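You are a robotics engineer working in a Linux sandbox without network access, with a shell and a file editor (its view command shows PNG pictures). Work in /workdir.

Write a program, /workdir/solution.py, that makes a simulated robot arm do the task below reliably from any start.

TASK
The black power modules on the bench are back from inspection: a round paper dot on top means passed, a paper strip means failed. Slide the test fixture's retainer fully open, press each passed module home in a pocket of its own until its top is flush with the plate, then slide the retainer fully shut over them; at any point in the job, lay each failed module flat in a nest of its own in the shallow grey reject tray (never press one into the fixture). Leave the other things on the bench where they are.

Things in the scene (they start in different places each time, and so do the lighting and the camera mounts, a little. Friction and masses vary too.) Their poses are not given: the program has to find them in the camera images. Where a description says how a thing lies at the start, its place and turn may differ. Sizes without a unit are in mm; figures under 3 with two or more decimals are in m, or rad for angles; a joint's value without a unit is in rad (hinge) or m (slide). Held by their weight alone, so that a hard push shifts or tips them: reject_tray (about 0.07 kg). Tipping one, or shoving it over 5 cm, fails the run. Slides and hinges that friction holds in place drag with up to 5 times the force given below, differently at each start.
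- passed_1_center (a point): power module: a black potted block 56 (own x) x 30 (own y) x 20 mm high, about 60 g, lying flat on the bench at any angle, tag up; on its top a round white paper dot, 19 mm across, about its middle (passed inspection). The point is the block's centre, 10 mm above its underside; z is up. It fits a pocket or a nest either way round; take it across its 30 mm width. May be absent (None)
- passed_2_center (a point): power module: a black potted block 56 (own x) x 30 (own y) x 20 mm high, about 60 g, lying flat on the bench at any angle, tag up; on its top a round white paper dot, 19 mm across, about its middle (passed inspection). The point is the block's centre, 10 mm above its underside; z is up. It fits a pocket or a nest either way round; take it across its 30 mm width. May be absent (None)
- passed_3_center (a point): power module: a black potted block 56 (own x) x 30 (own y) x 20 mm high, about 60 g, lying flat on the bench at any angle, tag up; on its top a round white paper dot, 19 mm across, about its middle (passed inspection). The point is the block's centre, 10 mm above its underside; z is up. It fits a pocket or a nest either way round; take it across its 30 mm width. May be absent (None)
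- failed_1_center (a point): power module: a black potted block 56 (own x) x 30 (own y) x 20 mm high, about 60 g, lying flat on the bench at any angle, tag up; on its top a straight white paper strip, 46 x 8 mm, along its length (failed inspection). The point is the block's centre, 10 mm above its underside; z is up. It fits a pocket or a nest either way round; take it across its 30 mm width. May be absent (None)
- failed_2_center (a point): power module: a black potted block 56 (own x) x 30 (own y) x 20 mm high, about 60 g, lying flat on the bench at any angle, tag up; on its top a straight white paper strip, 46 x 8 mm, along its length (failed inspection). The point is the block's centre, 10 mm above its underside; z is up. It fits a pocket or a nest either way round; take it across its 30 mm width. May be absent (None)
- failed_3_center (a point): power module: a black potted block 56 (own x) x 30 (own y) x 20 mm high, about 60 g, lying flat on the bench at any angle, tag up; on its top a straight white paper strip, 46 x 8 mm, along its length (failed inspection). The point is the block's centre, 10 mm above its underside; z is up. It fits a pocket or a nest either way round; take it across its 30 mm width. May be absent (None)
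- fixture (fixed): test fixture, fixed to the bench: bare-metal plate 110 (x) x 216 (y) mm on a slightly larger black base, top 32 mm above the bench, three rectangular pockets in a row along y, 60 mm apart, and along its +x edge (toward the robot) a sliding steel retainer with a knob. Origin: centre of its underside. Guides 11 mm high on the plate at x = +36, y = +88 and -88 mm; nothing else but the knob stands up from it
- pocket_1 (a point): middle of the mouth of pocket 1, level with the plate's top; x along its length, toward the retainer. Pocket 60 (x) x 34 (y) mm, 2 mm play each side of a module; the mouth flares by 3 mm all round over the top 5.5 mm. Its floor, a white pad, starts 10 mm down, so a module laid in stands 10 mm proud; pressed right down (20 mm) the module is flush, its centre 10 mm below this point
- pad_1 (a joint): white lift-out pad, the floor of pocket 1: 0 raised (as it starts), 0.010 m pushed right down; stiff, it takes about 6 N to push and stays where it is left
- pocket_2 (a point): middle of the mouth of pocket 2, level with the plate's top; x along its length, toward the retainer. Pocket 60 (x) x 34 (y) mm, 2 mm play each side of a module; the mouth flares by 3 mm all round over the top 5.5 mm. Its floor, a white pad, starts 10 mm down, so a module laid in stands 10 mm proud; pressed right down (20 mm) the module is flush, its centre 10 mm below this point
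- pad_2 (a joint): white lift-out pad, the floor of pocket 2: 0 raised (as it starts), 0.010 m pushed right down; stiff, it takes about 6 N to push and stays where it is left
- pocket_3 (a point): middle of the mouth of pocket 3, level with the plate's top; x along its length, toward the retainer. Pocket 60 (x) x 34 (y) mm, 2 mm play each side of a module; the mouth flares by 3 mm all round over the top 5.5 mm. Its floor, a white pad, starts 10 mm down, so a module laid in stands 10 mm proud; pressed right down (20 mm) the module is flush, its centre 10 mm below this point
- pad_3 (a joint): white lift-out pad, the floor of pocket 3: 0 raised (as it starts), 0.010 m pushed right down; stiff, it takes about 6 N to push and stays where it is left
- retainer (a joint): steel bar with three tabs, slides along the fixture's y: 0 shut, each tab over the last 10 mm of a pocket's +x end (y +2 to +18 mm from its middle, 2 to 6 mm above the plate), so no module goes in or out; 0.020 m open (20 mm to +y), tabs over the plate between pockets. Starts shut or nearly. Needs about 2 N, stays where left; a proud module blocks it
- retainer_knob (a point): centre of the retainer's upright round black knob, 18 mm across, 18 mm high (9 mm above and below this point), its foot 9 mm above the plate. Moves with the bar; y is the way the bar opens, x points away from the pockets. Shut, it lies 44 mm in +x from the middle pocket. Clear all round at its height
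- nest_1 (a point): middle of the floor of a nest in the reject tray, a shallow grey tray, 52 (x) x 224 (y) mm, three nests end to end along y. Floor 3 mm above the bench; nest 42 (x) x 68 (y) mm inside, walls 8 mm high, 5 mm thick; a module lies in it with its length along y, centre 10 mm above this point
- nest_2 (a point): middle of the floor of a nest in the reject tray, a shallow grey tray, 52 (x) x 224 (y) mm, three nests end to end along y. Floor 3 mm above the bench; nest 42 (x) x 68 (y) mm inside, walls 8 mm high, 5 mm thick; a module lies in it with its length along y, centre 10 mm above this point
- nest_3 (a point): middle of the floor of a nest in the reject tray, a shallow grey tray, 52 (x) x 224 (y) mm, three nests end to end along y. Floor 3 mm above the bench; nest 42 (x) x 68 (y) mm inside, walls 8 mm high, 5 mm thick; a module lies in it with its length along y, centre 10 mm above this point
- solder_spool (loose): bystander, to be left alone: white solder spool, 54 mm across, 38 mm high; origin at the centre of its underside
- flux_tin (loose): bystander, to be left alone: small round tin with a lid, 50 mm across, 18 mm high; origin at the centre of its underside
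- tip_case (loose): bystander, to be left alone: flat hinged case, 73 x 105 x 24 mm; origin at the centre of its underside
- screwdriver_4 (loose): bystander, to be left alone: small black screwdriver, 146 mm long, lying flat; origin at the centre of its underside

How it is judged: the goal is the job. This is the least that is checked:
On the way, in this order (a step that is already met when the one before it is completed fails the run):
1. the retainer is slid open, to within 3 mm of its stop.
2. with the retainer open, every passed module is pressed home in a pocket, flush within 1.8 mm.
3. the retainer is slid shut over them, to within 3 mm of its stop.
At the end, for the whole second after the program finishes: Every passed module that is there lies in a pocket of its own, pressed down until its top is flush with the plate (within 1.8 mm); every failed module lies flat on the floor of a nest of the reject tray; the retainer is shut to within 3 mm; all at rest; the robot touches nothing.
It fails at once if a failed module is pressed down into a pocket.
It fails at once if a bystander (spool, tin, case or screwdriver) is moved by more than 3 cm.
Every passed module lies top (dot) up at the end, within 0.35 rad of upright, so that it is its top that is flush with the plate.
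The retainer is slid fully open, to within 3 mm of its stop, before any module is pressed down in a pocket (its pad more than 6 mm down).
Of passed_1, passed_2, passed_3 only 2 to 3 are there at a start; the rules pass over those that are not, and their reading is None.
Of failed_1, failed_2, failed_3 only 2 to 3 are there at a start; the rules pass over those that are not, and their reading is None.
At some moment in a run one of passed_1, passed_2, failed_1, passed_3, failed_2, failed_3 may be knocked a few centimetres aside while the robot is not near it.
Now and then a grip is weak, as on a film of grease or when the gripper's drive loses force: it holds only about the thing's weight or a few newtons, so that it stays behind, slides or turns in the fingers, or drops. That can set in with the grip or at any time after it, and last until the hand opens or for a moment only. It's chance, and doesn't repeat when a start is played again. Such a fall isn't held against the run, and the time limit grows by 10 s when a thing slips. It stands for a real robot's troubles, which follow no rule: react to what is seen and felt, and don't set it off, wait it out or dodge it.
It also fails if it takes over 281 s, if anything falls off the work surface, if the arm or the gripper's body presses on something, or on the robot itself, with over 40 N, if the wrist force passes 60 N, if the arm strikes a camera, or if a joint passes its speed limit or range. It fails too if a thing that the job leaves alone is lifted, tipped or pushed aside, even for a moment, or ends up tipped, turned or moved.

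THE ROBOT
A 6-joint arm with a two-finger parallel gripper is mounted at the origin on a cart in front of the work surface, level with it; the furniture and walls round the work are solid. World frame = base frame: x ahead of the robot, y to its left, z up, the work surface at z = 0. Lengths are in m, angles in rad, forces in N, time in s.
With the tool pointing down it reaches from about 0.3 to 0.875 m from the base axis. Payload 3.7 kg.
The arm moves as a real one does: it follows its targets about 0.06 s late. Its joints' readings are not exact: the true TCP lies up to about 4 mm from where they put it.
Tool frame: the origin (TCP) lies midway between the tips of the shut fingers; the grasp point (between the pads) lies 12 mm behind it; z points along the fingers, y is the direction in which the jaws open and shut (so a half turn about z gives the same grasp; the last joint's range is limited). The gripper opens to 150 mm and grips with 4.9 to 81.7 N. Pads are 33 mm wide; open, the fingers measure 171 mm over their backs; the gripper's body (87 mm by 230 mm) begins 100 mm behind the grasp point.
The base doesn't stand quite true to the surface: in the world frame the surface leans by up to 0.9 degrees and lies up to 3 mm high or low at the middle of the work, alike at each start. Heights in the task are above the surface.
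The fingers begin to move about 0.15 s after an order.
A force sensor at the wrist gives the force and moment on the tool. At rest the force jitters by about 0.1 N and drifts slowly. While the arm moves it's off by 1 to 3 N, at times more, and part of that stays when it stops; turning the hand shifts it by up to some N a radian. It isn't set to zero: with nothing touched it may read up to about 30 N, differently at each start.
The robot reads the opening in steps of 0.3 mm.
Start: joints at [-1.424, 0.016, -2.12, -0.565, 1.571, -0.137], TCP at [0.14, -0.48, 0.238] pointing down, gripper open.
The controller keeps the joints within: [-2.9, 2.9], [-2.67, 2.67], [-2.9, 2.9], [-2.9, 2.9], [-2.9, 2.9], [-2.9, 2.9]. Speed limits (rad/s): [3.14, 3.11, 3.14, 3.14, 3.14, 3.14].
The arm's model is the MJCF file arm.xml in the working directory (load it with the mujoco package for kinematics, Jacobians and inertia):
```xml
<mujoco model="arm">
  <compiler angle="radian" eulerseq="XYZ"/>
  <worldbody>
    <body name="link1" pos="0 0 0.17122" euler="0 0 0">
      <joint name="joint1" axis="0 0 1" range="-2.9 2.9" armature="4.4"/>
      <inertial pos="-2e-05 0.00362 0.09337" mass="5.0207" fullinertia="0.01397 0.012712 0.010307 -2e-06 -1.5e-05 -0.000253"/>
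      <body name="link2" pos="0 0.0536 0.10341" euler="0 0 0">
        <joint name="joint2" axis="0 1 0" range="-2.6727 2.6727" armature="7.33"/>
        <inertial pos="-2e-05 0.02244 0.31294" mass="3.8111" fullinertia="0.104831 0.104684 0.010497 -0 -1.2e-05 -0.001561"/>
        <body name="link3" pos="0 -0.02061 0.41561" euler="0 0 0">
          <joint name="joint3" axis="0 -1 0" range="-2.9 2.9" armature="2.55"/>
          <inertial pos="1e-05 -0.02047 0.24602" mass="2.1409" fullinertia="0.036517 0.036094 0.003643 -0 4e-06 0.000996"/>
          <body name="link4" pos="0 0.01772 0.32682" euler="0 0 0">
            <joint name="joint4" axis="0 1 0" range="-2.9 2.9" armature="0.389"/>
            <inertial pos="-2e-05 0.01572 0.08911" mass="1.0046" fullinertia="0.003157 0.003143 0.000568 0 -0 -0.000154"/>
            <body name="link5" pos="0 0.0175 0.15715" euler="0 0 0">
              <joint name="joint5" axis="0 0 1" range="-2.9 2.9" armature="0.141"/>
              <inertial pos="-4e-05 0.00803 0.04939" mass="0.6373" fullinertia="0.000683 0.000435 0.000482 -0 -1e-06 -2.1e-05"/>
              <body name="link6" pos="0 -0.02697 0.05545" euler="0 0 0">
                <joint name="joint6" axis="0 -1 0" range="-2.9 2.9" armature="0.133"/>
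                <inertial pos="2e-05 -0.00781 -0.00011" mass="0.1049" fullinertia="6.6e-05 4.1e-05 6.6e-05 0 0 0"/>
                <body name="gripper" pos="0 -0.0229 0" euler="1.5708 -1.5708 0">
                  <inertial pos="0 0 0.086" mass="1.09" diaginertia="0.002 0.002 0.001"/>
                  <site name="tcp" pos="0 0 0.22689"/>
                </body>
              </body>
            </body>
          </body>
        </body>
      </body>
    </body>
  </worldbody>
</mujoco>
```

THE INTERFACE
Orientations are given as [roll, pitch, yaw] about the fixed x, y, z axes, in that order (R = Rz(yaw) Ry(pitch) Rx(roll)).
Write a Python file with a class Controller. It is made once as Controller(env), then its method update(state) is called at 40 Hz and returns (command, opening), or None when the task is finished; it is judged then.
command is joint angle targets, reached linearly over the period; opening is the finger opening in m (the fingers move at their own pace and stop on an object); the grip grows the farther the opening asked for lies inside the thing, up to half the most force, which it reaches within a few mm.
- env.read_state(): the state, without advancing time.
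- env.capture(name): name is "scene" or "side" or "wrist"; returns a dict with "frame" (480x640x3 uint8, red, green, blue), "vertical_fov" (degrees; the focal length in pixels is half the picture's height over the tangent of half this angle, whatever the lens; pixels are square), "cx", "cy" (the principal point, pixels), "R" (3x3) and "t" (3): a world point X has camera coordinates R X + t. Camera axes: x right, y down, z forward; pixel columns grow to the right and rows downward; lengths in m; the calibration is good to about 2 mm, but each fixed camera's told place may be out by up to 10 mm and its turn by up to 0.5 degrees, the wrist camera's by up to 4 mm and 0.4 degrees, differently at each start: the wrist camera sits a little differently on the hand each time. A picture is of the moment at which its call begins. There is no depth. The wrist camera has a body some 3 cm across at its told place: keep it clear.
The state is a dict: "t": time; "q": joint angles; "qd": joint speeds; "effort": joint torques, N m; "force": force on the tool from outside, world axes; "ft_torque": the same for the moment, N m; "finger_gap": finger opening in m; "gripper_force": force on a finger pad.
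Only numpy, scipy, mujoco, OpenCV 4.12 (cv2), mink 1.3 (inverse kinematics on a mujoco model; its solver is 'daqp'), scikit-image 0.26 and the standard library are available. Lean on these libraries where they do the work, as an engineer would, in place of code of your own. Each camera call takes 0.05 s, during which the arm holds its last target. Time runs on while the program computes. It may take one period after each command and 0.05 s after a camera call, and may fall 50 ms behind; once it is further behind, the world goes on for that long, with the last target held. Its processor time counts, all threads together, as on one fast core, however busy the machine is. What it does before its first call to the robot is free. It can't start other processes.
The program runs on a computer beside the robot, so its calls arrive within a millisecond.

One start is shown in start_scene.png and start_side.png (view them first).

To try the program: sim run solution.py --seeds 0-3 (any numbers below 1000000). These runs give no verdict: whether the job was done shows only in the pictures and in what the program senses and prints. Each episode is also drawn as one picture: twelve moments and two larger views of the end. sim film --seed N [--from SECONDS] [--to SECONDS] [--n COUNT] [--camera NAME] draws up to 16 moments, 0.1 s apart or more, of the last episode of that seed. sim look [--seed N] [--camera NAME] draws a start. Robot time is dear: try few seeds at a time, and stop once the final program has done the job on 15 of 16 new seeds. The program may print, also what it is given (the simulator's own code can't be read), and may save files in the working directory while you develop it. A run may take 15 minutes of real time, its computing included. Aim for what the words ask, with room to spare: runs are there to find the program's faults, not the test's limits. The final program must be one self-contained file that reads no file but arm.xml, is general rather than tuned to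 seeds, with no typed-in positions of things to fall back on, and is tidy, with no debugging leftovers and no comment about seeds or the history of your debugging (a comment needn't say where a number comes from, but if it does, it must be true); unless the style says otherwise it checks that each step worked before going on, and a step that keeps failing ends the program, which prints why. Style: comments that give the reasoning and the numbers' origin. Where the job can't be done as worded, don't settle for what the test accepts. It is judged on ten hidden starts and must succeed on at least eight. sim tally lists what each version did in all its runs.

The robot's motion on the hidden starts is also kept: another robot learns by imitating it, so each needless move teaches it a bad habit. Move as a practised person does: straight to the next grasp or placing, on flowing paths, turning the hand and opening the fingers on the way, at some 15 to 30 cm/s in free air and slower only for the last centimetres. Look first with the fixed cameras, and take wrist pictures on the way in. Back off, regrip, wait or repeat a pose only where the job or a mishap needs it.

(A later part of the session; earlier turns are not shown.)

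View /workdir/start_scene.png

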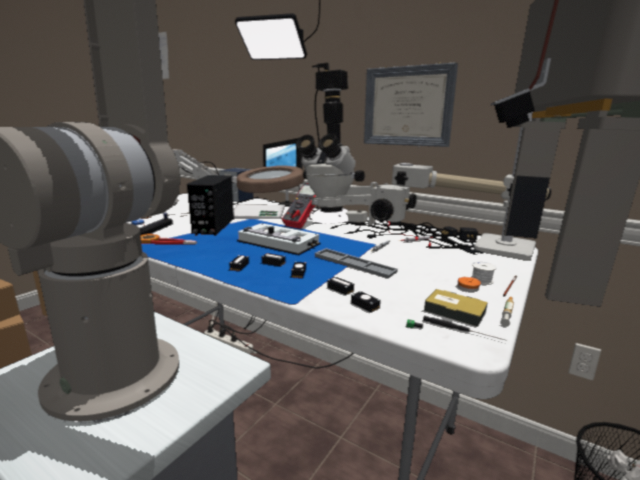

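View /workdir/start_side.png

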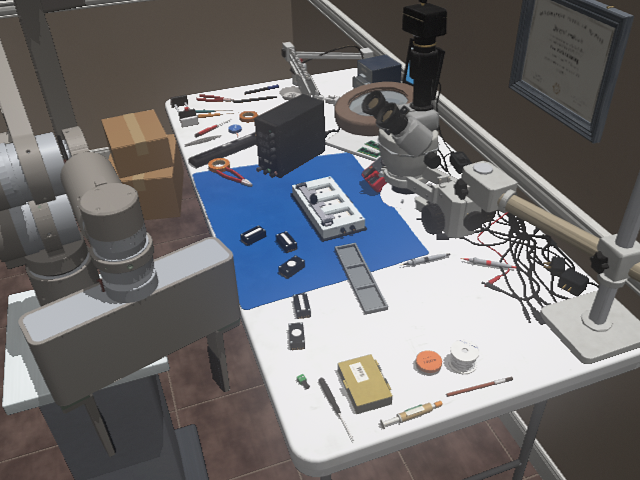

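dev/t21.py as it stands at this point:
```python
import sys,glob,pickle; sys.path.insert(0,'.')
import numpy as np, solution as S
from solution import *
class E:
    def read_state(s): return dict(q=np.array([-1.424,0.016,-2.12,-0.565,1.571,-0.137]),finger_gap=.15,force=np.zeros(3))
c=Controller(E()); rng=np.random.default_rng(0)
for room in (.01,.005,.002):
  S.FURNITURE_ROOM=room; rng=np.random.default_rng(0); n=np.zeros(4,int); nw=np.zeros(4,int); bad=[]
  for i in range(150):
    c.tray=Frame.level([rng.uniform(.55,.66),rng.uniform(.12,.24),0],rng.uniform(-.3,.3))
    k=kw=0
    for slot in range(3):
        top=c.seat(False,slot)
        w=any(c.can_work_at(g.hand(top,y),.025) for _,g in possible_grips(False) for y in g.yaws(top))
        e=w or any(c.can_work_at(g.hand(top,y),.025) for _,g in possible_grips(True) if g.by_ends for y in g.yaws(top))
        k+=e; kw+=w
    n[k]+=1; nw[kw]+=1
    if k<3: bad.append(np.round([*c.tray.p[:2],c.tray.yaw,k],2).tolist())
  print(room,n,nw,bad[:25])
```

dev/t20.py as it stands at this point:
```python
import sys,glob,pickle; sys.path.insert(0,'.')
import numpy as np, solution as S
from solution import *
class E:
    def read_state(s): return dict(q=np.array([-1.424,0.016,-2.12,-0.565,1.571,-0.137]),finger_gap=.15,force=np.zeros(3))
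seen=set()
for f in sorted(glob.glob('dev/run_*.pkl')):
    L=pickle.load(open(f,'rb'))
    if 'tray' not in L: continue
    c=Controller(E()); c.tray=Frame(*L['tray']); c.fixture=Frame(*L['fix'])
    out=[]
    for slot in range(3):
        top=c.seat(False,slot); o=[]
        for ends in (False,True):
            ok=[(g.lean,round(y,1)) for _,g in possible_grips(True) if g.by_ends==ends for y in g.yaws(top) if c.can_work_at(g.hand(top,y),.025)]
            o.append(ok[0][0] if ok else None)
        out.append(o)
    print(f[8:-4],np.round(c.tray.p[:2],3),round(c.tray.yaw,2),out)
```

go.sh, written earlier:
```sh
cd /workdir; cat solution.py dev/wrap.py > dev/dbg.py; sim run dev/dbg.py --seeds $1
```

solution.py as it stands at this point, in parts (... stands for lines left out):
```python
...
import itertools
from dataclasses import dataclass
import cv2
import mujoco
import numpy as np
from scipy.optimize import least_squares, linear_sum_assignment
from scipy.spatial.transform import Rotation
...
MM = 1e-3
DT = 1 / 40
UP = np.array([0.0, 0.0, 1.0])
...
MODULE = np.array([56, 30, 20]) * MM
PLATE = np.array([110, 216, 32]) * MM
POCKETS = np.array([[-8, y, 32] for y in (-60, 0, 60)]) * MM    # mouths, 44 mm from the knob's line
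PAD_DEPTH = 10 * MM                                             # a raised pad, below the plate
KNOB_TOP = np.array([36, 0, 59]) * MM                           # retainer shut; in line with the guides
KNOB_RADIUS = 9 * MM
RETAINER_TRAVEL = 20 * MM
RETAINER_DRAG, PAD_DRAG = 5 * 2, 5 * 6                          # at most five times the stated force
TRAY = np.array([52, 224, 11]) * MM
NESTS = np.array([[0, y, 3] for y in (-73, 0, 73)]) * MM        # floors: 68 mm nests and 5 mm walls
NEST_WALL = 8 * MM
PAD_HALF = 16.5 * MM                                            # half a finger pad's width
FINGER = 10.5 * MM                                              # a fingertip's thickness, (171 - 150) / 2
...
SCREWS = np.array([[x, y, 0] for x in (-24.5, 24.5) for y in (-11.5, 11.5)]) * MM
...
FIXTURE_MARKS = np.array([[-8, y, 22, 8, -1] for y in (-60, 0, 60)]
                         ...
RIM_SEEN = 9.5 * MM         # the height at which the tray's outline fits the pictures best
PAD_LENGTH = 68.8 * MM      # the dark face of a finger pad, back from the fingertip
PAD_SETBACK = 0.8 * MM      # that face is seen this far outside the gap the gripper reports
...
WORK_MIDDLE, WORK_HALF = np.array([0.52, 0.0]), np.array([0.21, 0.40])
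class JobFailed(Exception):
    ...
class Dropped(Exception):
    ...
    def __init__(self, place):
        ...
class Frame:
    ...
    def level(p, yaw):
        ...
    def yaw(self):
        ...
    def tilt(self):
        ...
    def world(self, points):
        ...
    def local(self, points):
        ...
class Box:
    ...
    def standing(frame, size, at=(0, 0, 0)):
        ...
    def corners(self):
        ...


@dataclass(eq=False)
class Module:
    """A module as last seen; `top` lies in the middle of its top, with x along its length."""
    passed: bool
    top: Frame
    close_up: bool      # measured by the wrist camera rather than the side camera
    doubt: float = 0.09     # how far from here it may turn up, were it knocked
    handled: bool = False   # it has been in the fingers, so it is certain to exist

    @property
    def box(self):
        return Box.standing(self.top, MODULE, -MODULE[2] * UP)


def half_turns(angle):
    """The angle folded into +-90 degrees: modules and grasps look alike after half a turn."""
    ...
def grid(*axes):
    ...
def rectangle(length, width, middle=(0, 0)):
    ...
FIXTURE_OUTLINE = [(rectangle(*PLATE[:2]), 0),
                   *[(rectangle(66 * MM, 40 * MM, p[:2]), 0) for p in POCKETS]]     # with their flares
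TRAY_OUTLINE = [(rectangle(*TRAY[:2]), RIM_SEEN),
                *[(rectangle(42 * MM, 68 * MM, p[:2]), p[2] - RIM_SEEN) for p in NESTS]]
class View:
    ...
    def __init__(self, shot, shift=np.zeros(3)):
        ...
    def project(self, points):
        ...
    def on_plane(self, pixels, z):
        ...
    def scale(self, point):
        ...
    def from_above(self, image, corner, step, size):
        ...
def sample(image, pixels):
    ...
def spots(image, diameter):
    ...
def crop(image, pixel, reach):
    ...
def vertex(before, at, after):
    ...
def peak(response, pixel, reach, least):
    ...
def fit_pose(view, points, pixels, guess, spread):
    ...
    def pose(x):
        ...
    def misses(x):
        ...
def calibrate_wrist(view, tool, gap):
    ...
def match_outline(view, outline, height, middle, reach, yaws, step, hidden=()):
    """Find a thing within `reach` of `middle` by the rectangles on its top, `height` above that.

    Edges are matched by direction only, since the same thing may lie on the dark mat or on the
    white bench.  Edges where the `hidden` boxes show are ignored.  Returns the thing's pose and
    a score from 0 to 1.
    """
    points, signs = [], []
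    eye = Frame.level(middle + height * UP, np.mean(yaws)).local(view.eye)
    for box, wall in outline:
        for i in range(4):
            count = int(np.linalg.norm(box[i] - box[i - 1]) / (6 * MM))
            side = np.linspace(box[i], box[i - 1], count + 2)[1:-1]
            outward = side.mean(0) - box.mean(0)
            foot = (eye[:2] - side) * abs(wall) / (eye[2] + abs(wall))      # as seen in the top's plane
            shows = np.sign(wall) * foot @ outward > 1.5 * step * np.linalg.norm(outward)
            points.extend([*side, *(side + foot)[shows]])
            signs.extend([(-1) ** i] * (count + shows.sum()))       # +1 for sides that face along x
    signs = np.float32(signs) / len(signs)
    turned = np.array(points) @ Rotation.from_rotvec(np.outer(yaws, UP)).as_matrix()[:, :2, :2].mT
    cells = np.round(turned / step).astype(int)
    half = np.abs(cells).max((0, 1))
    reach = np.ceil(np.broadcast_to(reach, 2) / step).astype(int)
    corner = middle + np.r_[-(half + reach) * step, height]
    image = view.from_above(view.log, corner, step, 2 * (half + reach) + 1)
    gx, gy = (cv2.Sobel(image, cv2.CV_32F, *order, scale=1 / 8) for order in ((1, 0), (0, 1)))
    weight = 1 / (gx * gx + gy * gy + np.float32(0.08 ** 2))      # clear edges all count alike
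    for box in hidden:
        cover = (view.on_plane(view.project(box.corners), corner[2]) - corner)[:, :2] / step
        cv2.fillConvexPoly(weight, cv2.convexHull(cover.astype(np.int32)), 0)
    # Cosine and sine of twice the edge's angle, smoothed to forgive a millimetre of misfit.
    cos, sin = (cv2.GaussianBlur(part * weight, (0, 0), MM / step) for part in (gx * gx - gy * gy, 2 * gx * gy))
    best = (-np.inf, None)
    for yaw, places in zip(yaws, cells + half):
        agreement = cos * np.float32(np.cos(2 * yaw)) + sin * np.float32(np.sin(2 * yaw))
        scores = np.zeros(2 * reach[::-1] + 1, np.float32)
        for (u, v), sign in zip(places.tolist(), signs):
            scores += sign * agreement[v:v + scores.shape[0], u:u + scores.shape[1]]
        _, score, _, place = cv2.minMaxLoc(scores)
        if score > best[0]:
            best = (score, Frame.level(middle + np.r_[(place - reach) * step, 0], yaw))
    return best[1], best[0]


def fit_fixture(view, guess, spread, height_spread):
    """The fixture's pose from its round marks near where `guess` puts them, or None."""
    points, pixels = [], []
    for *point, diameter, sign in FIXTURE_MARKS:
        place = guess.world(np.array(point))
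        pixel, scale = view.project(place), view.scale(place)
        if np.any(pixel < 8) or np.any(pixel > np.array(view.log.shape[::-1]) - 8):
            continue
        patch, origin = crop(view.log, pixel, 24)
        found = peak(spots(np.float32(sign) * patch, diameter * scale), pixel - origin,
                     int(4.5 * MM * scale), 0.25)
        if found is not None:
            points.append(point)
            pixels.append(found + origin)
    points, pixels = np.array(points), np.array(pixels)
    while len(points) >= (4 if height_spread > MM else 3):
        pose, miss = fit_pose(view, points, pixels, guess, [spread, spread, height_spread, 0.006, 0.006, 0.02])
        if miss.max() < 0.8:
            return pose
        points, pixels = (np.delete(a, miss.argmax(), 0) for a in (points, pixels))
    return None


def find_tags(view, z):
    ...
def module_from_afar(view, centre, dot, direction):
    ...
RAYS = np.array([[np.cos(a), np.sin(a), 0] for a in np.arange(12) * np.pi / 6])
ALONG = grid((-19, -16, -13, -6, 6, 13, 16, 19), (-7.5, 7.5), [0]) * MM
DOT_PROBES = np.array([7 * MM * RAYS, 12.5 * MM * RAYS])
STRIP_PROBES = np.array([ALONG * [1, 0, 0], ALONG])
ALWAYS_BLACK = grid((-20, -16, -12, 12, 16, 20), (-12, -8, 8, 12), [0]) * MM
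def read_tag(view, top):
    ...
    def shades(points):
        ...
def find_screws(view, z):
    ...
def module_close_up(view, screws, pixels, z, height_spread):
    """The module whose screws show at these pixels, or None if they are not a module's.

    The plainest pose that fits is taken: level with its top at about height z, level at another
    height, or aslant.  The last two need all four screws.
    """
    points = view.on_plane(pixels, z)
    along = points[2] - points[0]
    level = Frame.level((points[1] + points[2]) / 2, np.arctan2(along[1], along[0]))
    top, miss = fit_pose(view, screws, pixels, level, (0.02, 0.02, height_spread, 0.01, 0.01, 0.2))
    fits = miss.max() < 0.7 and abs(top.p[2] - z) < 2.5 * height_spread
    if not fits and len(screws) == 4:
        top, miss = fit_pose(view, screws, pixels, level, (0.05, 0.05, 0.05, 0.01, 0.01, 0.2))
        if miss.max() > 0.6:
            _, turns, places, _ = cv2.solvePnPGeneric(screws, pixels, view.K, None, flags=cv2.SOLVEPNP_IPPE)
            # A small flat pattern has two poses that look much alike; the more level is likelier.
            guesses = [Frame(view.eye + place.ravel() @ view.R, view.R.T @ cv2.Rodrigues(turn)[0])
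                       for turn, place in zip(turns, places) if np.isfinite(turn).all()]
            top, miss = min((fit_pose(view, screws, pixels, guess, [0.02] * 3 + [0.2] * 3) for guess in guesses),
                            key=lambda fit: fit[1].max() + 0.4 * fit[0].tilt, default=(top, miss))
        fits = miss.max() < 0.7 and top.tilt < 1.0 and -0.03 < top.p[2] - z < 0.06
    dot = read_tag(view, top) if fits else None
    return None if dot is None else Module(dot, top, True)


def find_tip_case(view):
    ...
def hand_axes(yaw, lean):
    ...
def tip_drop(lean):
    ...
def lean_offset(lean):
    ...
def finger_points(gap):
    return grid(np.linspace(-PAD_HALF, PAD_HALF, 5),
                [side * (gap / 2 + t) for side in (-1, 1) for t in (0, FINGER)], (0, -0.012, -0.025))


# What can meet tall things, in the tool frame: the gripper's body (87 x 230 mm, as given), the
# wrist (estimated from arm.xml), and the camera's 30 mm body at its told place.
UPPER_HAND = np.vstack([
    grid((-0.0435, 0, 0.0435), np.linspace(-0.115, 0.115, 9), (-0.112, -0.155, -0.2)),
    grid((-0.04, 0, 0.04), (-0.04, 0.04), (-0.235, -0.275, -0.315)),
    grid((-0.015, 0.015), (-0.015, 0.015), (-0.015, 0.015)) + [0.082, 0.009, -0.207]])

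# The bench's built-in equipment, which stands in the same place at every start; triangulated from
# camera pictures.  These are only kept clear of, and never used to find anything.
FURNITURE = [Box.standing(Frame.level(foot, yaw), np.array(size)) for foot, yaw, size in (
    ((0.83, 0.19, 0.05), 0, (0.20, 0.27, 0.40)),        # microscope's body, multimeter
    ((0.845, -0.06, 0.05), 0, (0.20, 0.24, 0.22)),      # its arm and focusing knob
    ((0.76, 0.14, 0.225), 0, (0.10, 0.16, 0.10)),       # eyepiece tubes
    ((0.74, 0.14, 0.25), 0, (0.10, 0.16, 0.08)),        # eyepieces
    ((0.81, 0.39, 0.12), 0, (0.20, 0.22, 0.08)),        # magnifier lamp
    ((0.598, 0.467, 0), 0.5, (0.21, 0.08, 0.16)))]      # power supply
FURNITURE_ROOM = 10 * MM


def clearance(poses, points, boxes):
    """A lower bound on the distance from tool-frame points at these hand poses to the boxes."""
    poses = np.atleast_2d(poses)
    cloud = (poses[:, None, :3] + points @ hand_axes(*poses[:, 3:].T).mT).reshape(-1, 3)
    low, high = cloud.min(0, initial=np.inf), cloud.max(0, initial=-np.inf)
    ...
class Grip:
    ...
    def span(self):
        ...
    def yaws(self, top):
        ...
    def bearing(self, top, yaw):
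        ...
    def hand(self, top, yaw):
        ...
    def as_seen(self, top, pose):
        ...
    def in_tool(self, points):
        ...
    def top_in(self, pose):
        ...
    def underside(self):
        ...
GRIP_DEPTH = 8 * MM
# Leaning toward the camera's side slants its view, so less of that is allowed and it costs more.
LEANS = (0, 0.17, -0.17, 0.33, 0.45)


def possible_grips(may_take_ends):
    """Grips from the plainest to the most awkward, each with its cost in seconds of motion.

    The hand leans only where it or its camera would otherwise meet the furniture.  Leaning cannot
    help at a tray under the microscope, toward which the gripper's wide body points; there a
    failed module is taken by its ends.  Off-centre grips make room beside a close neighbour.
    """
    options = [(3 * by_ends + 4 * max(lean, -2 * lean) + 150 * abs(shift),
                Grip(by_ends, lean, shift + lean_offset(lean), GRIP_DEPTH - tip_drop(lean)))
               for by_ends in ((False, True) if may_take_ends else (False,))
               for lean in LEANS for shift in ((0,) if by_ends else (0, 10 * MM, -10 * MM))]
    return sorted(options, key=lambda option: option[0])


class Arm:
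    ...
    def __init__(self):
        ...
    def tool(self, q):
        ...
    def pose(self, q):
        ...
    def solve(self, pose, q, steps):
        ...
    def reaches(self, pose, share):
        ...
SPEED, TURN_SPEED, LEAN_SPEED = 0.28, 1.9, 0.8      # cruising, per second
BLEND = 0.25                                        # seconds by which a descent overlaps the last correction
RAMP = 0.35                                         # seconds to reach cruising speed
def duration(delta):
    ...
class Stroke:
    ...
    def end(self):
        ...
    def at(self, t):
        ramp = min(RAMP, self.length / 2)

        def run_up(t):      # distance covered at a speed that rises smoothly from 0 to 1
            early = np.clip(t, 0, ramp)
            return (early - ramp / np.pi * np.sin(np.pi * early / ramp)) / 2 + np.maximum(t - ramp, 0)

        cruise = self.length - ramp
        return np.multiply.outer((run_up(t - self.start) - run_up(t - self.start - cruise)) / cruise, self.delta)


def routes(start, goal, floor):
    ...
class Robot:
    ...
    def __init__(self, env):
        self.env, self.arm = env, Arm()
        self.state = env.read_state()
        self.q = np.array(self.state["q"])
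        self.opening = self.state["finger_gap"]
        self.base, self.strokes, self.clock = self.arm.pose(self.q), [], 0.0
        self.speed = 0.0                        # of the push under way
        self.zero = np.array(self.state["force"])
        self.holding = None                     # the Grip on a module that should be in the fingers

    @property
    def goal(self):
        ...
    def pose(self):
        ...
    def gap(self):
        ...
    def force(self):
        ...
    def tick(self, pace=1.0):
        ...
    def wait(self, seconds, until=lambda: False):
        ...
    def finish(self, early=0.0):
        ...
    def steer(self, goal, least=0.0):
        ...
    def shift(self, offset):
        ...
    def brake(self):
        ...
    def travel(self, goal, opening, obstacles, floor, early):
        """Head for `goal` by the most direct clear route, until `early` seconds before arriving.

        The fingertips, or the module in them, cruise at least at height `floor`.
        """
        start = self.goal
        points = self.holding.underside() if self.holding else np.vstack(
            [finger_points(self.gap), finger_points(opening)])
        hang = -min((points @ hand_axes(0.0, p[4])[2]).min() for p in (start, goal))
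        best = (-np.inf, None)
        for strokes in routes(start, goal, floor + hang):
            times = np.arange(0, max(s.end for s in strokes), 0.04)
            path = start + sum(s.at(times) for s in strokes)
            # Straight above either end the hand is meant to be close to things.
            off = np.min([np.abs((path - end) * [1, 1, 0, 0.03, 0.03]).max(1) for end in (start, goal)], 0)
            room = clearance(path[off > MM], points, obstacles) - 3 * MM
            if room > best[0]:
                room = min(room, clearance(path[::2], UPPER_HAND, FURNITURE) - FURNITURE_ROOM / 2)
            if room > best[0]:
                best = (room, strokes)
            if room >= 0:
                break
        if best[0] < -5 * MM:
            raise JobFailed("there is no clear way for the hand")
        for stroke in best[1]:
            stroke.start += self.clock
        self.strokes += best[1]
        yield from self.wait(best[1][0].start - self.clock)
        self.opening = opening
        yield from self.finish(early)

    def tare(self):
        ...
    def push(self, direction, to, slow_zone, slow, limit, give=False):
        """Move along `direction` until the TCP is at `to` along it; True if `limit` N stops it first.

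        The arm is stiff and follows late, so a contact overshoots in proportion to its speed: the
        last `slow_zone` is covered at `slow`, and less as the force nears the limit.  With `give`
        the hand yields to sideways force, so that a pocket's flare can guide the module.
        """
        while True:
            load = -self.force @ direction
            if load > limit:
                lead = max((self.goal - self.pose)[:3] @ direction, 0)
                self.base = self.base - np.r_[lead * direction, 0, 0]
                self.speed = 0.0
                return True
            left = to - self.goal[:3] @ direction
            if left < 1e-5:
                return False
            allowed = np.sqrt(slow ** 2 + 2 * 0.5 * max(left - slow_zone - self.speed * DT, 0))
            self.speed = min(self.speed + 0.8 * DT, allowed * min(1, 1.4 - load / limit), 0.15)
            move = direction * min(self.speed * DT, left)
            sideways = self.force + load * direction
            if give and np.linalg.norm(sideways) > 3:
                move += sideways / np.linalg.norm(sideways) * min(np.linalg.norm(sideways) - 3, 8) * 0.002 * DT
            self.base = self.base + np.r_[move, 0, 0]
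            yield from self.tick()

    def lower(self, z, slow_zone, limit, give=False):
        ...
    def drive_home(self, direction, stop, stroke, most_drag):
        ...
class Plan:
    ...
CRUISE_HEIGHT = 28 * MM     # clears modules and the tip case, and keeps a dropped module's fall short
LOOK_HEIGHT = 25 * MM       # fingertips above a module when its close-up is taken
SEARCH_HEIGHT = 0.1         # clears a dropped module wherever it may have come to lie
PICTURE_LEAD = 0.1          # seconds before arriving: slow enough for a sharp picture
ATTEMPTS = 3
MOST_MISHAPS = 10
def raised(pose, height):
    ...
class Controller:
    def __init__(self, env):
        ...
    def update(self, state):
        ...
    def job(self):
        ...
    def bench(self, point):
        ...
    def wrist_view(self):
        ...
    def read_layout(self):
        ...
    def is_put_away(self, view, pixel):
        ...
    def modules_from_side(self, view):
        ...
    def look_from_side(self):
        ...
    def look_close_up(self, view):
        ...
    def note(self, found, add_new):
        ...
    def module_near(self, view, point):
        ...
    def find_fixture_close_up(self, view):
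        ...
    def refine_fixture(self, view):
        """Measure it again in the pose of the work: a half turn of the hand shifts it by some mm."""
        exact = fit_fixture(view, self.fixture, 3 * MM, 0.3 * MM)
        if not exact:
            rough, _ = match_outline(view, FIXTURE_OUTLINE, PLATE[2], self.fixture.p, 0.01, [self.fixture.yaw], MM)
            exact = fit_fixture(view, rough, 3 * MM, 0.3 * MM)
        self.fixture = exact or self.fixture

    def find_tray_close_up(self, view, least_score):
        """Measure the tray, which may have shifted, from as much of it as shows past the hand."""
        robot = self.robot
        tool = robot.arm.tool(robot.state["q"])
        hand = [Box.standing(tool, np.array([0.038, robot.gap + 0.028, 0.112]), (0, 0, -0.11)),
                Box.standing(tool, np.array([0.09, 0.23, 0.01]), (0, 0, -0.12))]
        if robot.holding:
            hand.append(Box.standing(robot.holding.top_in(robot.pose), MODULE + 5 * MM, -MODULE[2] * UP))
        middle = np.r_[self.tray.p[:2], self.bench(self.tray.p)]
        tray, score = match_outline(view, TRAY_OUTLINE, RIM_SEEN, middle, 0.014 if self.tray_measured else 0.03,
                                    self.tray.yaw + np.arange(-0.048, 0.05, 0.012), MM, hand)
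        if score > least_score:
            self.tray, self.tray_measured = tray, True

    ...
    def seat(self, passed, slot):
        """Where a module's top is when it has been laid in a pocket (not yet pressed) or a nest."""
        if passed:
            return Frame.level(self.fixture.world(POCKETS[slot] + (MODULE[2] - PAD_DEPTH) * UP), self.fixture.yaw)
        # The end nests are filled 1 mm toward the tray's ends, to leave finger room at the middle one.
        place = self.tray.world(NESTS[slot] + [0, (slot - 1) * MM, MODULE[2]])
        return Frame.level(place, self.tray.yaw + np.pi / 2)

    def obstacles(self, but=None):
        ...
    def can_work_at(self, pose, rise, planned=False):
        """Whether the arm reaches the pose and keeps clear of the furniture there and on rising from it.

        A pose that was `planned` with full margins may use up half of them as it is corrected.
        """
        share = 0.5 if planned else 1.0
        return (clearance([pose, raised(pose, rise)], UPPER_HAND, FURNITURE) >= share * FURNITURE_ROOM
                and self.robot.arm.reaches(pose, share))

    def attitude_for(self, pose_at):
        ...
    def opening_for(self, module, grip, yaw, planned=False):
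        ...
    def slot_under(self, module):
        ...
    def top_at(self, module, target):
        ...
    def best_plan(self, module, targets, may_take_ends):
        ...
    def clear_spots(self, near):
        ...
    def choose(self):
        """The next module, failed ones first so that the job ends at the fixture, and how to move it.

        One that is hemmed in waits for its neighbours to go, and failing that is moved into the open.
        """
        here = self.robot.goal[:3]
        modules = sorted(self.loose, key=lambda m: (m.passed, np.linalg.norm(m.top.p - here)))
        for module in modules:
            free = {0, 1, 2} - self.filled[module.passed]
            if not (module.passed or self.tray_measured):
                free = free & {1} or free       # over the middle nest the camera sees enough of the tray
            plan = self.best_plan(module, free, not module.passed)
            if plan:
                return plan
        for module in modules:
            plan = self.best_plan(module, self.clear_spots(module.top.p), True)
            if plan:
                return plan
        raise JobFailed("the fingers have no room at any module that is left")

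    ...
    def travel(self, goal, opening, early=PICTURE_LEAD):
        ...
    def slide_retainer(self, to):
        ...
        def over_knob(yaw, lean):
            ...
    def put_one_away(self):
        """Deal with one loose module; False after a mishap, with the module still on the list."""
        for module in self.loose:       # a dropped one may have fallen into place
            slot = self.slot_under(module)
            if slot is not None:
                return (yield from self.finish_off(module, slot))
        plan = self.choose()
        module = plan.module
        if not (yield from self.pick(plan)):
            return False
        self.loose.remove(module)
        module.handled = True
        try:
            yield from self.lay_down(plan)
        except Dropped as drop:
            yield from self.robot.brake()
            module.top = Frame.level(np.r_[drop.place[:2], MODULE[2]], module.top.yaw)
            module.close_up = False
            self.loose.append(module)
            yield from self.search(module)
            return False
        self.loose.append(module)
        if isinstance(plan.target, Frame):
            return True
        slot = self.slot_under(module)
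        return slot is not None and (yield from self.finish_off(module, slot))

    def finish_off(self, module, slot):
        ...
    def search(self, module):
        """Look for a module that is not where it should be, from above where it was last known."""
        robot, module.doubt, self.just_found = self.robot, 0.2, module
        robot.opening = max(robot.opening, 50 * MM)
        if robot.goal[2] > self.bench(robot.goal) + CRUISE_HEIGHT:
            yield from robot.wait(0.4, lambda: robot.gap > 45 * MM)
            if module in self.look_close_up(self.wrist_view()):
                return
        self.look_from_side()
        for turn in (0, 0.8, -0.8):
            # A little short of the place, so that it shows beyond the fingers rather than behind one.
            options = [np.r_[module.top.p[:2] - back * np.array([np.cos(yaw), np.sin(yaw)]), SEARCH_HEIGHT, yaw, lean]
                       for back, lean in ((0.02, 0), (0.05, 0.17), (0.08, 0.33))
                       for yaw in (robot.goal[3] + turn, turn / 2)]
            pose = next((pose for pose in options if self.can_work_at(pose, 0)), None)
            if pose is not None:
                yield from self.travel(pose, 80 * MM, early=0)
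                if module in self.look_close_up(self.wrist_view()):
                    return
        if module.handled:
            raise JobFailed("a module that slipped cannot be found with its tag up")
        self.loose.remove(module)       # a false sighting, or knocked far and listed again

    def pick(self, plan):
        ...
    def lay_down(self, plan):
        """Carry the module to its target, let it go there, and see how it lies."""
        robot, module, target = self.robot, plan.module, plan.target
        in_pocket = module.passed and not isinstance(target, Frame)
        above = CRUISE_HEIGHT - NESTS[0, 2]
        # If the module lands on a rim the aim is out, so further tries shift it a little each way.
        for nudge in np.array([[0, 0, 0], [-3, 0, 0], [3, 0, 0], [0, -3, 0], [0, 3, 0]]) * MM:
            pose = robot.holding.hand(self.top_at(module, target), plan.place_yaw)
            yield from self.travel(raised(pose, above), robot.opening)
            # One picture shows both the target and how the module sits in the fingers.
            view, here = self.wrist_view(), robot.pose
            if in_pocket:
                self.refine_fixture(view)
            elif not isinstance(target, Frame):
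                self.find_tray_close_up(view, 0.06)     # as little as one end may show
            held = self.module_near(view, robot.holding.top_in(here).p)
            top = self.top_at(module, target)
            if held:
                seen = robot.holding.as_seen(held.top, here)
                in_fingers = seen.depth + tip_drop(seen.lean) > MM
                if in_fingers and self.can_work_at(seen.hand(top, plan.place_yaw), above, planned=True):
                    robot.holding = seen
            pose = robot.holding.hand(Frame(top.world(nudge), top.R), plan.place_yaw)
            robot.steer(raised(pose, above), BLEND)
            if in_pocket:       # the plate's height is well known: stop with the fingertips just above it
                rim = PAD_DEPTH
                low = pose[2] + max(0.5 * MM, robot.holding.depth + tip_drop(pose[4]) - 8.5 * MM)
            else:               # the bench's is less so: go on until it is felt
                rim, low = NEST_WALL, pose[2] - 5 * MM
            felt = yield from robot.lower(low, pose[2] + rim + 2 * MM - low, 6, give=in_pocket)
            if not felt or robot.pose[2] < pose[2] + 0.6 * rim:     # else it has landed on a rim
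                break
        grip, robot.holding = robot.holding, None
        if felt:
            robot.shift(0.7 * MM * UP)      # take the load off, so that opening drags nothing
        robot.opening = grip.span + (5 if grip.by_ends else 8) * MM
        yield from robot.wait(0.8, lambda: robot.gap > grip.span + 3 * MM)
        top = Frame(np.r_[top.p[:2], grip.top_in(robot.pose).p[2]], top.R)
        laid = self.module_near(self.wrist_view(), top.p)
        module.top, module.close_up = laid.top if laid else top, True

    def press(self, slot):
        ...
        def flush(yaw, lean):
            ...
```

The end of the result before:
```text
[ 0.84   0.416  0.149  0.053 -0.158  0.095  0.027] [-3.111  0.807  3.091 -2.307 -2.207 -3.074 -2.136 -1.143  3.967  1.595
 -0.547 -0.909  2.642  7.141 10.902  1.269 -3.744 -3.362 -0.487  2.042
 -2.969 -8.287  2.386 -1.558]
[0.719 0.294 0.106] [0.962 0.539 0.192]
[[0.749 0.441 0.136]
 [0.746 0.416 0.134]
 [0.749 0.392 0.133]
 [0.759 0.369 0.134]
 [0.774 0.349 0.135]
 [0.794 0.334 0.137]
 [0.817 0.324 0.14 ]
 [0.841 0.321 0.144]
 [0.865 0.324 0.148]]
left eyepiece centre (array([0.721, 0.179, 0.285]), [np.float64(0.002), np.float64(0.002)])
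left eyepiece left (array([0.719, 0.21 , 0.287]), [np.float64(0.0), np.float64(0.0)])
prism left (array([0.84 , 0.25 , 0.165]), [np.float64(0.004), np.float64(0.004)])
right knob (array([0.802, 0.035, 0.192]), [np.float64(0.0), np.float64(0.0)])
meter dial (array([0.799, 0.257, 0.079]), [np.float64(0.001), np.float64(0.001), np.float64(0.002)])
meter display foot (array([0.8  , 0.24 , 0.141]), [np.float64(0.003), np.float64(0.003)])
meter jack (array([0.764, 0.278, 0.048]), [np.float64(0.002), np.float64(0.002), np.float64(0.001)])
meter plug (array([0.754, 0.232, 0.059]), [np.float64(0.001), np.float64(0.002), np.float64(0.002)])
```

```bash
cd /workdir && cat > dev/p3.py <<'E'

class Controller(Controller):
    def job(self):
        r=self.robot; X=np.array([1.,0,0])
        r.opening=.02
        yield from r.travel(np.r_[.52,.28,.12,-np.pi/2,0],.02,[],.12,0)
        r.steer(np.r_[.575,.31,.02,-np.pi/2,0]); yield from r.finish()
        for y,to in ((.31,.64),(.275,.655)):
            r.steer(np.r_[.59,y,.02,-np.pi/2,0]); yield from r.finish(); yield from r.wait(.3); r.tare()
            hit=yield from r.push(X,to,np.inf,.01,5)
            print(y,hit,r.pose.round(4),r.force.round(1))
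            r.steer(np.r_[.59,y,.02,-np.pi/2,0]); yield from r.finish()
E
cat solution.py dev/p3.py > dev/probe2.py; sim run dev/probe2.py --seeds 16
```

```text
seed 16: ran (19.37 s)
  peaks (forces smoothed over 0.04 s; joint_speed as a share of its limit): {'wrist_N': 1.63, 'joint_speed': 0.29}
  printed:
    0.31 False [ 0.6395  0.31    0.02   -1.5708  0.    ] [ 0.1  0.1 -0.1]
    0.275 False [ 6.5450e-01  2.7500e-01  2.0000e-02 -1.5708e+00  1.0000e-04] [ 0.3 -0.   0.3]
seed 16 drawn, picture: /workdir/pics/film_58_16.png
1 run
```

```bash
cd /workdir && python - <<'E'
s=open('solution.py').read()
def rep(a,b):
    global s
    assert s.count(a)==1,(a,s.count(a))
    s=s.replace(a,b)
rep('''    ((0.83, 0.19, 0.05), 0, (0.20, 0.27, 0.40)),        # microscope's body, multimeter
''','''    ((0.83, 0.135, 0.05), 0, (0.20, 0.16, 0.40)),       # microscope's body
''')
rep('''    ((0.81, 0.39, 0.12), 0, (0.20, 0.22, 0.08)),        # magnifier lamp
''','''    ((0.88, 0.29, 0), 0, (0.20, 0.15, 0.25)),           # its left knob, multimeter's upper part
    ((0.84, 0.416, 0.10), 0, (0.23, 0.10, 0.09)),       # magnifier lamp's ring, as two boxes
    ((0.84, 0.416, 0.10), 0.8, (0.23, 0.10, 0.09)),
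''')
open('solution.py','w').write(s)
E
python dev/t21.py; python dev/t20.py | grep None
```

```text
0.01 [  0   3  15 132] [38 48 37 27] [[0.65, 0.22, -0.3, 2.0], [0.65, 0.18, 0.15, 2.0], [0.65, 0.24, -0.29, 2.0], [0.65, 0.24, 0.27, 1.0], [0.64, 0.23, -0.14, 2.0], [0.65, 0.14, 0.22, 2.0], [0.66, 0.16, -0.19, 2.0], [0.65, 0.22, 0.1, 2.0], [0.66, 0.23, 0.15, 1.0], [0.65, 0.18, 0.25, 2.0], [0.63, 0.23, -0.22, 2.0], [0.64, 0.17, 0.29, 2.0], [0.66, 0.18, 0.15, 2.0], [0.65, 0.18, 0.22, 2.0], [0.65, 0.2, 0.19, 2.0], [0.64, 0.22, -0.07, 2.0], [0.66, 0.15, 0.2, 2.0], [0.66, 0.22, 0.17, 1.0]]
0.005 [  0   0   5 145] [19 55 33 43] [[0.65, 0.24, -0.29, 2.0], [0.65, 0.24, 0.27, 2.0], [0.66, 0.23, 0.15, 2.0], [0.66, 0.15, 0.2, 2.0], [0.66, 0.22, 0.17, 2.0]]
0.002 [  0   0   2 148] [11 48 40 51] [[0.65, 0.24, -0.29, 2.0], [0.66, 0.15, 0.2, 2.0]]
14745 [0.624 0.203] 0.16 [[None, 0.33], [0.45, 0.33], [0, 0]]
15945 [0.598 0.212] -0.29 [[0, 0], [None, 0], [None, 0]]
18245 [ 0.639 -0.087] -0.11 [[None, 0], [None, 0.17], [None, 0.17]]
20990 [0.63  0.162] -0.05 [[None, 0.33], [None, 0.33], [None, 0.33]]
23654 [0.575 0.227] -0.27 [[0, 0], [0, 0], [0, None]]
39023 [0.586 0.239] -0.02 [[None, 0.17], [0.33, 0.17], [0, None]]
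4075 [0.619 0.151] 0.06 [[None, 0.33], [None, 0.33], [0.45, 0.33]]
60934 [0.633 0.124] -0.2 [[0.33, 0], [None, 0.33], [None, -0.17]]
62910 [0.666 0.172] 0.13 [[None, None], [None, None], [None, 0.45]]
66952 [ 0.625 -0.2  ] -0.12 [[0, 0], [0.33, 0], [None, 0]]
75812 [0.574 0.174] 0.19 [[None, 0.17], [0, 0], [0, 0]]
83428 [0.603 0.128] 0.2 [[None, 0.33], [None, 0.17], [0.33, 0.17]]
```

```bash
cd /workdir && python - <<'E'
s=open('solution.py').read()
def rep(a,b):
    global s
    assert s.count(a)==1,(a,s.count(a))
    s=s.replace(a,b)
rep('''FURNITURE_ROOM = 10 * MM
''','''FURNITURE_ROOM = (10 * MM, 5 * MM)      # as a rule, and at a pinch: the TCP may be 4 mm off
''')
rep('''        self.holding = None                     # the Grip on a module that should be in the fingers
''','''        self.holding = None                     # the Grip on a module that should be in the fingers
        self.room = FURNITURE_ROOM[0]           # kept from the furniture
''')
rep('UPPER_HAND, FURNITURE) - FURNITURE_ROOM / 2)','UPPER_HAND, FURNITURE) - self.room / 2)')
rep('>= share * FURNITURE_ROOM','>= share * self.robot.room')
rep('''        for module in modules:
            free = {0, 1, 2}''','''        for self.robot.room, module in itertools.product(FURNITURE_ROOM, modules):
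            free = {0, 1, 2}''')
rep('''        for module in modules:
            plan = self.best_plan(module, self.clear_spots(module.top.p), True)
            if plan:
                return plan
        raise JobFailed("the fingers have no room at any module that is left")''','''        for module in modules:
            plan = not module.set_aside and self.best_plan(module, self.clear_spots(module.top.p), True)
            if plan:
                return plan
        raise JobFailed("the hand has no room at the modules that are left, or at their places")''')
rep('''so it is certain to exist
''','''so it is certain to exist
    set_aside: bool = False     # it has been moved into the open; doing so again would not help
''')
rep('''        if isinstance(plan.target, Frame):
            return True
''','''        module.set_aside = isinstance(plan.target, Frame)
        if module.set_aside:
            return True
''')
rep('''            module.close_up = False
            self.loose.append(module)''','''            module.close_up = module.set_aside = False
            self.loose.append(module)''')
rep('options = [(3 * by_ends +','options = [(10 * by_ends +')
rep('''    The hand leans only where it or its camera would otherwise meet the furniture.  Leaning cannot
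    help at a tray under the microscope, toward which the gripper's wide body points; there a
    failed module is taken by its ends.  Off-centre grips make room beside a close neighbour.''','''    The hand leans only where it or its camera would otherwise meet the furniture.  Off-centre
    grips make room beside a close neighbour.  Taking a module by its ends is the last resort, as
    at a nest before the microscope, into which the gripper's wide body would otherwise reach.''')
rep('''    close_up: bool      # measured by the wrist camera rather than the side camera
    doubt: float = 0.09     # how far from here it may turn up, were it knocked
    handled: bool = False   # it''','''    close_up: bool              # measured by the wrist camera rather than the side camera
    doubt: float = 0.09         # how far from here it may turn up, were it knocked
    handled: bool = False       # it''')
# long lines
rep('''    cos, sin = (cv2.GaussianBlur(part * weight, (0, 0), MM / step) for part in (gx * gx - gy * gy, 2 * gx * gy))''','''    cos, sin = (cv2.GaussianBlur(part * weight, (0, 0), MM / step)
                for part in (gx * gx - gy * gy, 2 * gx * gy))''')
rep('''        pose, miss = fit_pose(view, points, pixels, guess, [spread, spread, height_spread, 0.006, 0.006, 0.02])''','''        pose, miss = fit_pose(view, points, pixels, guess,
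                              [spread, spread, height_spread, 0.006, 0.006, 0.02])''')
rep('''            top, miss = min((fit_pose(view, screws, pixels, guess, [0.02] * 3 + [0.2] * 3) for guess in guesses),
                            key=lambda fit: fit[1].max() + 0.4 * fit[0].tilt, default=(top, miss))''','''            poses = [fit_pose(view, screws, pixels, guess, [0.02] * 3 + [0.2] * 3) for guess in guesses]
            top, miss = min(poses, key=lambda fit: fit[1].max() + 0.4 * fit[0].tilt, default=(top, miss))''')
rep('''        return np.multiply.outer((run_up(t - self.start) - run_up(t - self.start - cruise)) / cruise, self.delta)''','''        share = (run_up(t - self.start) - run_up(t - self.start - cruise)) / cruise
        return np.multiply.outer(share, self.delta)''')
rep('''            if give and np.linalg.norm(sideways) > 3:
                move += sideways / np.linalg.norm(sideways) * min(np.linalg.norm(sideways) - 3, 8) * 0.002 * DT''','''            strength = np.linalg.norm(sideways)
            if give and strength > 3:       # less may be the sensor's error while moving
                move += sideways / strength * min(strength - 3, 8) * 2 * MM * DT''')
rep('''            rough, _ = match_outline(view, FIXTURE_OUTLINE, PLATE[2], self.fixture.p, 0.01, [self.fixture.yaw], MM)''','''            rough, _ = match_outline(view, FIXTURE_OUTLINE, PLATE[2], self.fixture.p, 0.01,
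                                     [self.fixture.yaw], MM)''')
rep('''        tray, score = match_outline(view, TRAY_OUTLINE, RIM_SEEN, middle, 0.014 if self.tray_measured else 0.03,
''','''        reach = 0.014 if self.tray_measured else 0.03
        tray, score = match_outline(view, TRAY_OUTLINE, RIM_SEEN, middle, reach,
''')
rep('''            return Frame.level(self.fixture.world(POCKETS[slot] + (MODULE[2] - PAD_DEPTH) * UP), self.fixture.yaw)''','''            place = self.fixture.world(POCKETS[slot] + (MODULE[2] - PAD_DEPTH) * UP)
            return Frame.level(place, self.fixture.yaw)''')
rep('''            options = [np.r_[module.top.p[:2] - back * np.array([np.cos(yaw), np.sin(yaw)]), SEARCH_HEIGHT, yaw, lean]
''','''            x, y, _ = module.top.p
            options = [np.r_[x - back * np.cos(yaw), y - back * np.sin(yaw), SEARCH_HEIGHT, yaw, lean]
''')
rep('''        # If the module lands on a rim the aim is out, so further tries shift it a little each way.
''','''        # If the module lands on a rim the aim is out, so further tries shift it a little each way.
''')
open('solution.py','w').write(s)
E
awk 'length>110{print NR": "$0}' solution.py; bash dev/go.sh 25-28
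```

```text
1334:         yield from robot.wait(0.8, lambda: robot.state["gripper_force"] > 15 or robot.gap < grip.span - 4 * MM)
seed 25: ran (30.64 s, 0.09 s of it while the program computed)
  peaks (forces smoothed over 0.04 s; joint_speed as a share of its limit): {'wrist_N': 25.21, 'joint_speed': 0.73}
     3.32 tray [-12. -30.   0.] 0.11
     3.32 find_fixture_close_up True [620.9 157.8  -5. ] 3.080 side [ -7.1 -13.2  -5. ] mount [0.4 2.  1.2] tray [ 542.9 -124.2   -5. ]
     5.77 drive_home True err 0.9 F 17.9
     5.87 choose F[424.6 -22.6  16.3] y-0.23 t0.00 ends 0 lean 0.00 ahead 0 open 48 yaws -0.23 -1.42 slot 1 (4 loose)
     9.74 push True short 5.8 F [-4.4  1.  17.8]
     9.94 choose Fc[ 427.3 -166.3   14.9] y-0.55 t0.00 ends 0 lean 0.00 ahead 0 open 48 yaws -0.55 -1.40 slot 0 (3 loose)
    12.57 tray [-2.  0.  0.] 0.10
    13.27 push True short 6.1 F [-5.1  0.9  9.5]
    13.47 choose Pc[408.4 131.9  14.6] y-0.50 t0.01 ends 0 lean 0.33 ahead 6 open 48 yaws -0.50 -0.06 slot 2 (2 loose)
    19.62 drive_home True err -0.0 F 21.9
    19.62 choose P[447.1 319.2  15.1] y0.50 t0.00 ends 0 lean 0.33 ahead 6 open 48 yaws 0.50 -0.06 slot 0 (1 loose)
    25.74 drive_home True err 0.5 F 21.6
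    28.72 drive_home True err 0.2 F 18.5
    29.24 END 86456 {True: {0, 2}, False: {0, 1}} []
seed 26: ran (38.05 s, 0.2 s of it while the program computed)
  peaks (forces smoothed over 0.04 s; joint_speed as a share of its limit): {'wrist_N': 31.22, 'joint_speed': 0.73}
     3.38 tray [0. 2. 0.] 0.12
     3.38 find_fixture_close_up True [565.7 207.3  -5.8] -3.069 side [ 3.7  3.3 -5.8] mount [1.7 0.5 1.8] tray [ 607.7 -161.7   -5.8]
     5.53 drive_home True err 1.3 F 14.3
     5.62 choose F[454.4 135.4  14.2] y-0.87 t0.00 ends 0 lean 0.00 ahead 0 open 48 yaws -0.87 -1.77 slot 1 (5 loose)
     9.85 push True short 3.5 F [-5.6  0.9 13.2]
    10.05 choose Fc[493.3  -1.6  15.7] y-1.33 t0.00 ends 0 lean 0.00 ahead 0 open 48 yaws -1.33 -1.79 slot 0 (4 loose)
    13.40 tray [ 3. -1.  0.] 0.11
    14.22 push True short 2.9 F [-4.7  3.2 14.9]
    14.43 choose F[405.1 222.6  16. ] y0.39 t0.00 ends 1 lean 0.00 ahead 0 open 74 yaws -1.18 -0.22 slot 2 (3 loose)
    20.20 push True short 4.4 F [-3.6  1.2 16.9]
    20.43 choose P[ 434.6 -180.7   15.9] y1.30 t0.00 ends 0 lean 0.00 ahead 0 open 48 yaws 1.30 0.07 slot 2 (2 loose)
    26.45 drive_home True err -0.8 F 29.4
    26.45 choose P[ 434.6 -257.2   15.3] y0.10 t0.00 ends 0 lean 0.00 ahead 0 open 48 yaws 0.10 0.07 slot 1 (1 loose)
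    33.73 drive_home True err -1.7 F 26.7
    36.12 drive_home True err -0.5 F 15.0
    36.65 END 36339 {True: {1, 2}, False: {0, 1, 2}} []
seed 27: ran (28.29 s, 0.19 s of it while the program computed)
  peaks (forces smoothed over 0.04 s; joint_speed as a share of its limit): {'wrist_N': 30.74, 'joint_speed': 0.71}
     2.54 find_fixture_close_up True [ 585.3 -125.5   -2.7] 3.061 side [-0.7 -2.5 -2.7] mount [-1.7 -3.2 -0.7] tray [576.3 188.5  -1.8]
     4.42 drive_home True err -0.2 F 13.3
     4.52 choose F[406.8 118.3  17.8] y0.61 t0.00 ends 0 lean 0.00 ahead 0 open 48 yaws 0.61 1.46 slot 0 (4 loose)
     8.64 push True short 4.3 F [-10.   -1.   21.9]
     8.84 choose Fc[454.  319.2  13.3] y1.32 t0.01 ends 0 lean 0.00 ahead 0 open 48 yaws 1.32 1.41 slot 2 (3 loose)
    11.92 tray [-1.  0.  0.] 0.10
    12.67 push True short 4.6 F [-9.3 -2.2 22.4]
    12.87 choose P[429.6 -22.4  16.3] y0.80 t0.00 ends 0 lean 0.00 ahead 0 open 48 yaws 0.80 -0.08 slot 0 (2 loose)
    18.82 drive_home True err -0.3 F 24.7
    18.82 choose P[ 447.2 -124.3   16.3] y1.00 t0.00 ends 0 lean 0.00 ahead 0 open 48 yaws 1.00 -0.08 slot 1 (1 loose)
    24.07 drive_home True err -0.3 F 29.4
    26.37 drive_home True err 0.2 F 14.3
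    26.89 END 48631 {True: {0, 1}, False: {0, 2}} []
seed 28: ran (37.43 s, 0.08 s of it while the program computed)
  peaks (forces smoothed over 0.04 s; joint_speed as a share of its limit): {'wrist_N': 29.85, 'joint_speed': 0.64}
     3.43 tray [-29.  29.   0.] 0.03
     3.43 find_fixture_close_up True [593.9 243.5  -5.8] 2.942 side [ 7.9  9.5 -5.8] mount [-3.4  1.1 -0.7] tray [ 623.9 -179.5   -5.8]
     5.31 drive_home True err -0.1 F 13.3
     5.41 choose Fc[429.2  61.2  16.4] y1.39 t0.01 ends 0 lean 0.45 ahead 9 open 48 yaws -1.75 -1.27 slot 1 (5 loose)
     9.21 tray [ 0. -5.  0.] 0.24
     9.98 push True short 4.0 F [-2.3  3.8  9.6]
    10.21 choose Fc[ 479.8 -134.    16.7] y-1.32 t0.00 ends 0 lean 0.00 ahead 0 open 48 yaws -1.32 -1.32 slot 2 (4 loose)
    13.63 push True short 5.2 F [-8.1  2.9 17.7]
    13.83 choose Pc[474.1 -20.1  17.2] y-1.39 t0.00 ends 0 lean 0.17 ahead 3 open 48 yaws -1.39 -0.20 slot 2 (3 loose)
    19.26 drive_home True err 0.0 F 18.1
    19.26 choose P[456.2 276.8  15.5] y-1.14 t0.00 ends 0 lean 0.00 ahead 0 open 48 yaws 2.00 2.94 slot 1 (2 loose)
    25.11 drive_home True err -0.5 F 27.9
    25.11 choose Pc[ 406.7 -225.8   16.9] y1.07 t0.00 ends 0 lean 0.17 ahead 3 open 48 yaws 1.07 2.94 slot 0 (1 loose)
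    33.11 drive_home True err 0.3 F 20.7
    35.51 drive_home True err 0.2 F 13.2
    36.03 END 35981 {True: {0, 1, 2}, False: {1, 2}} []
4 run
```

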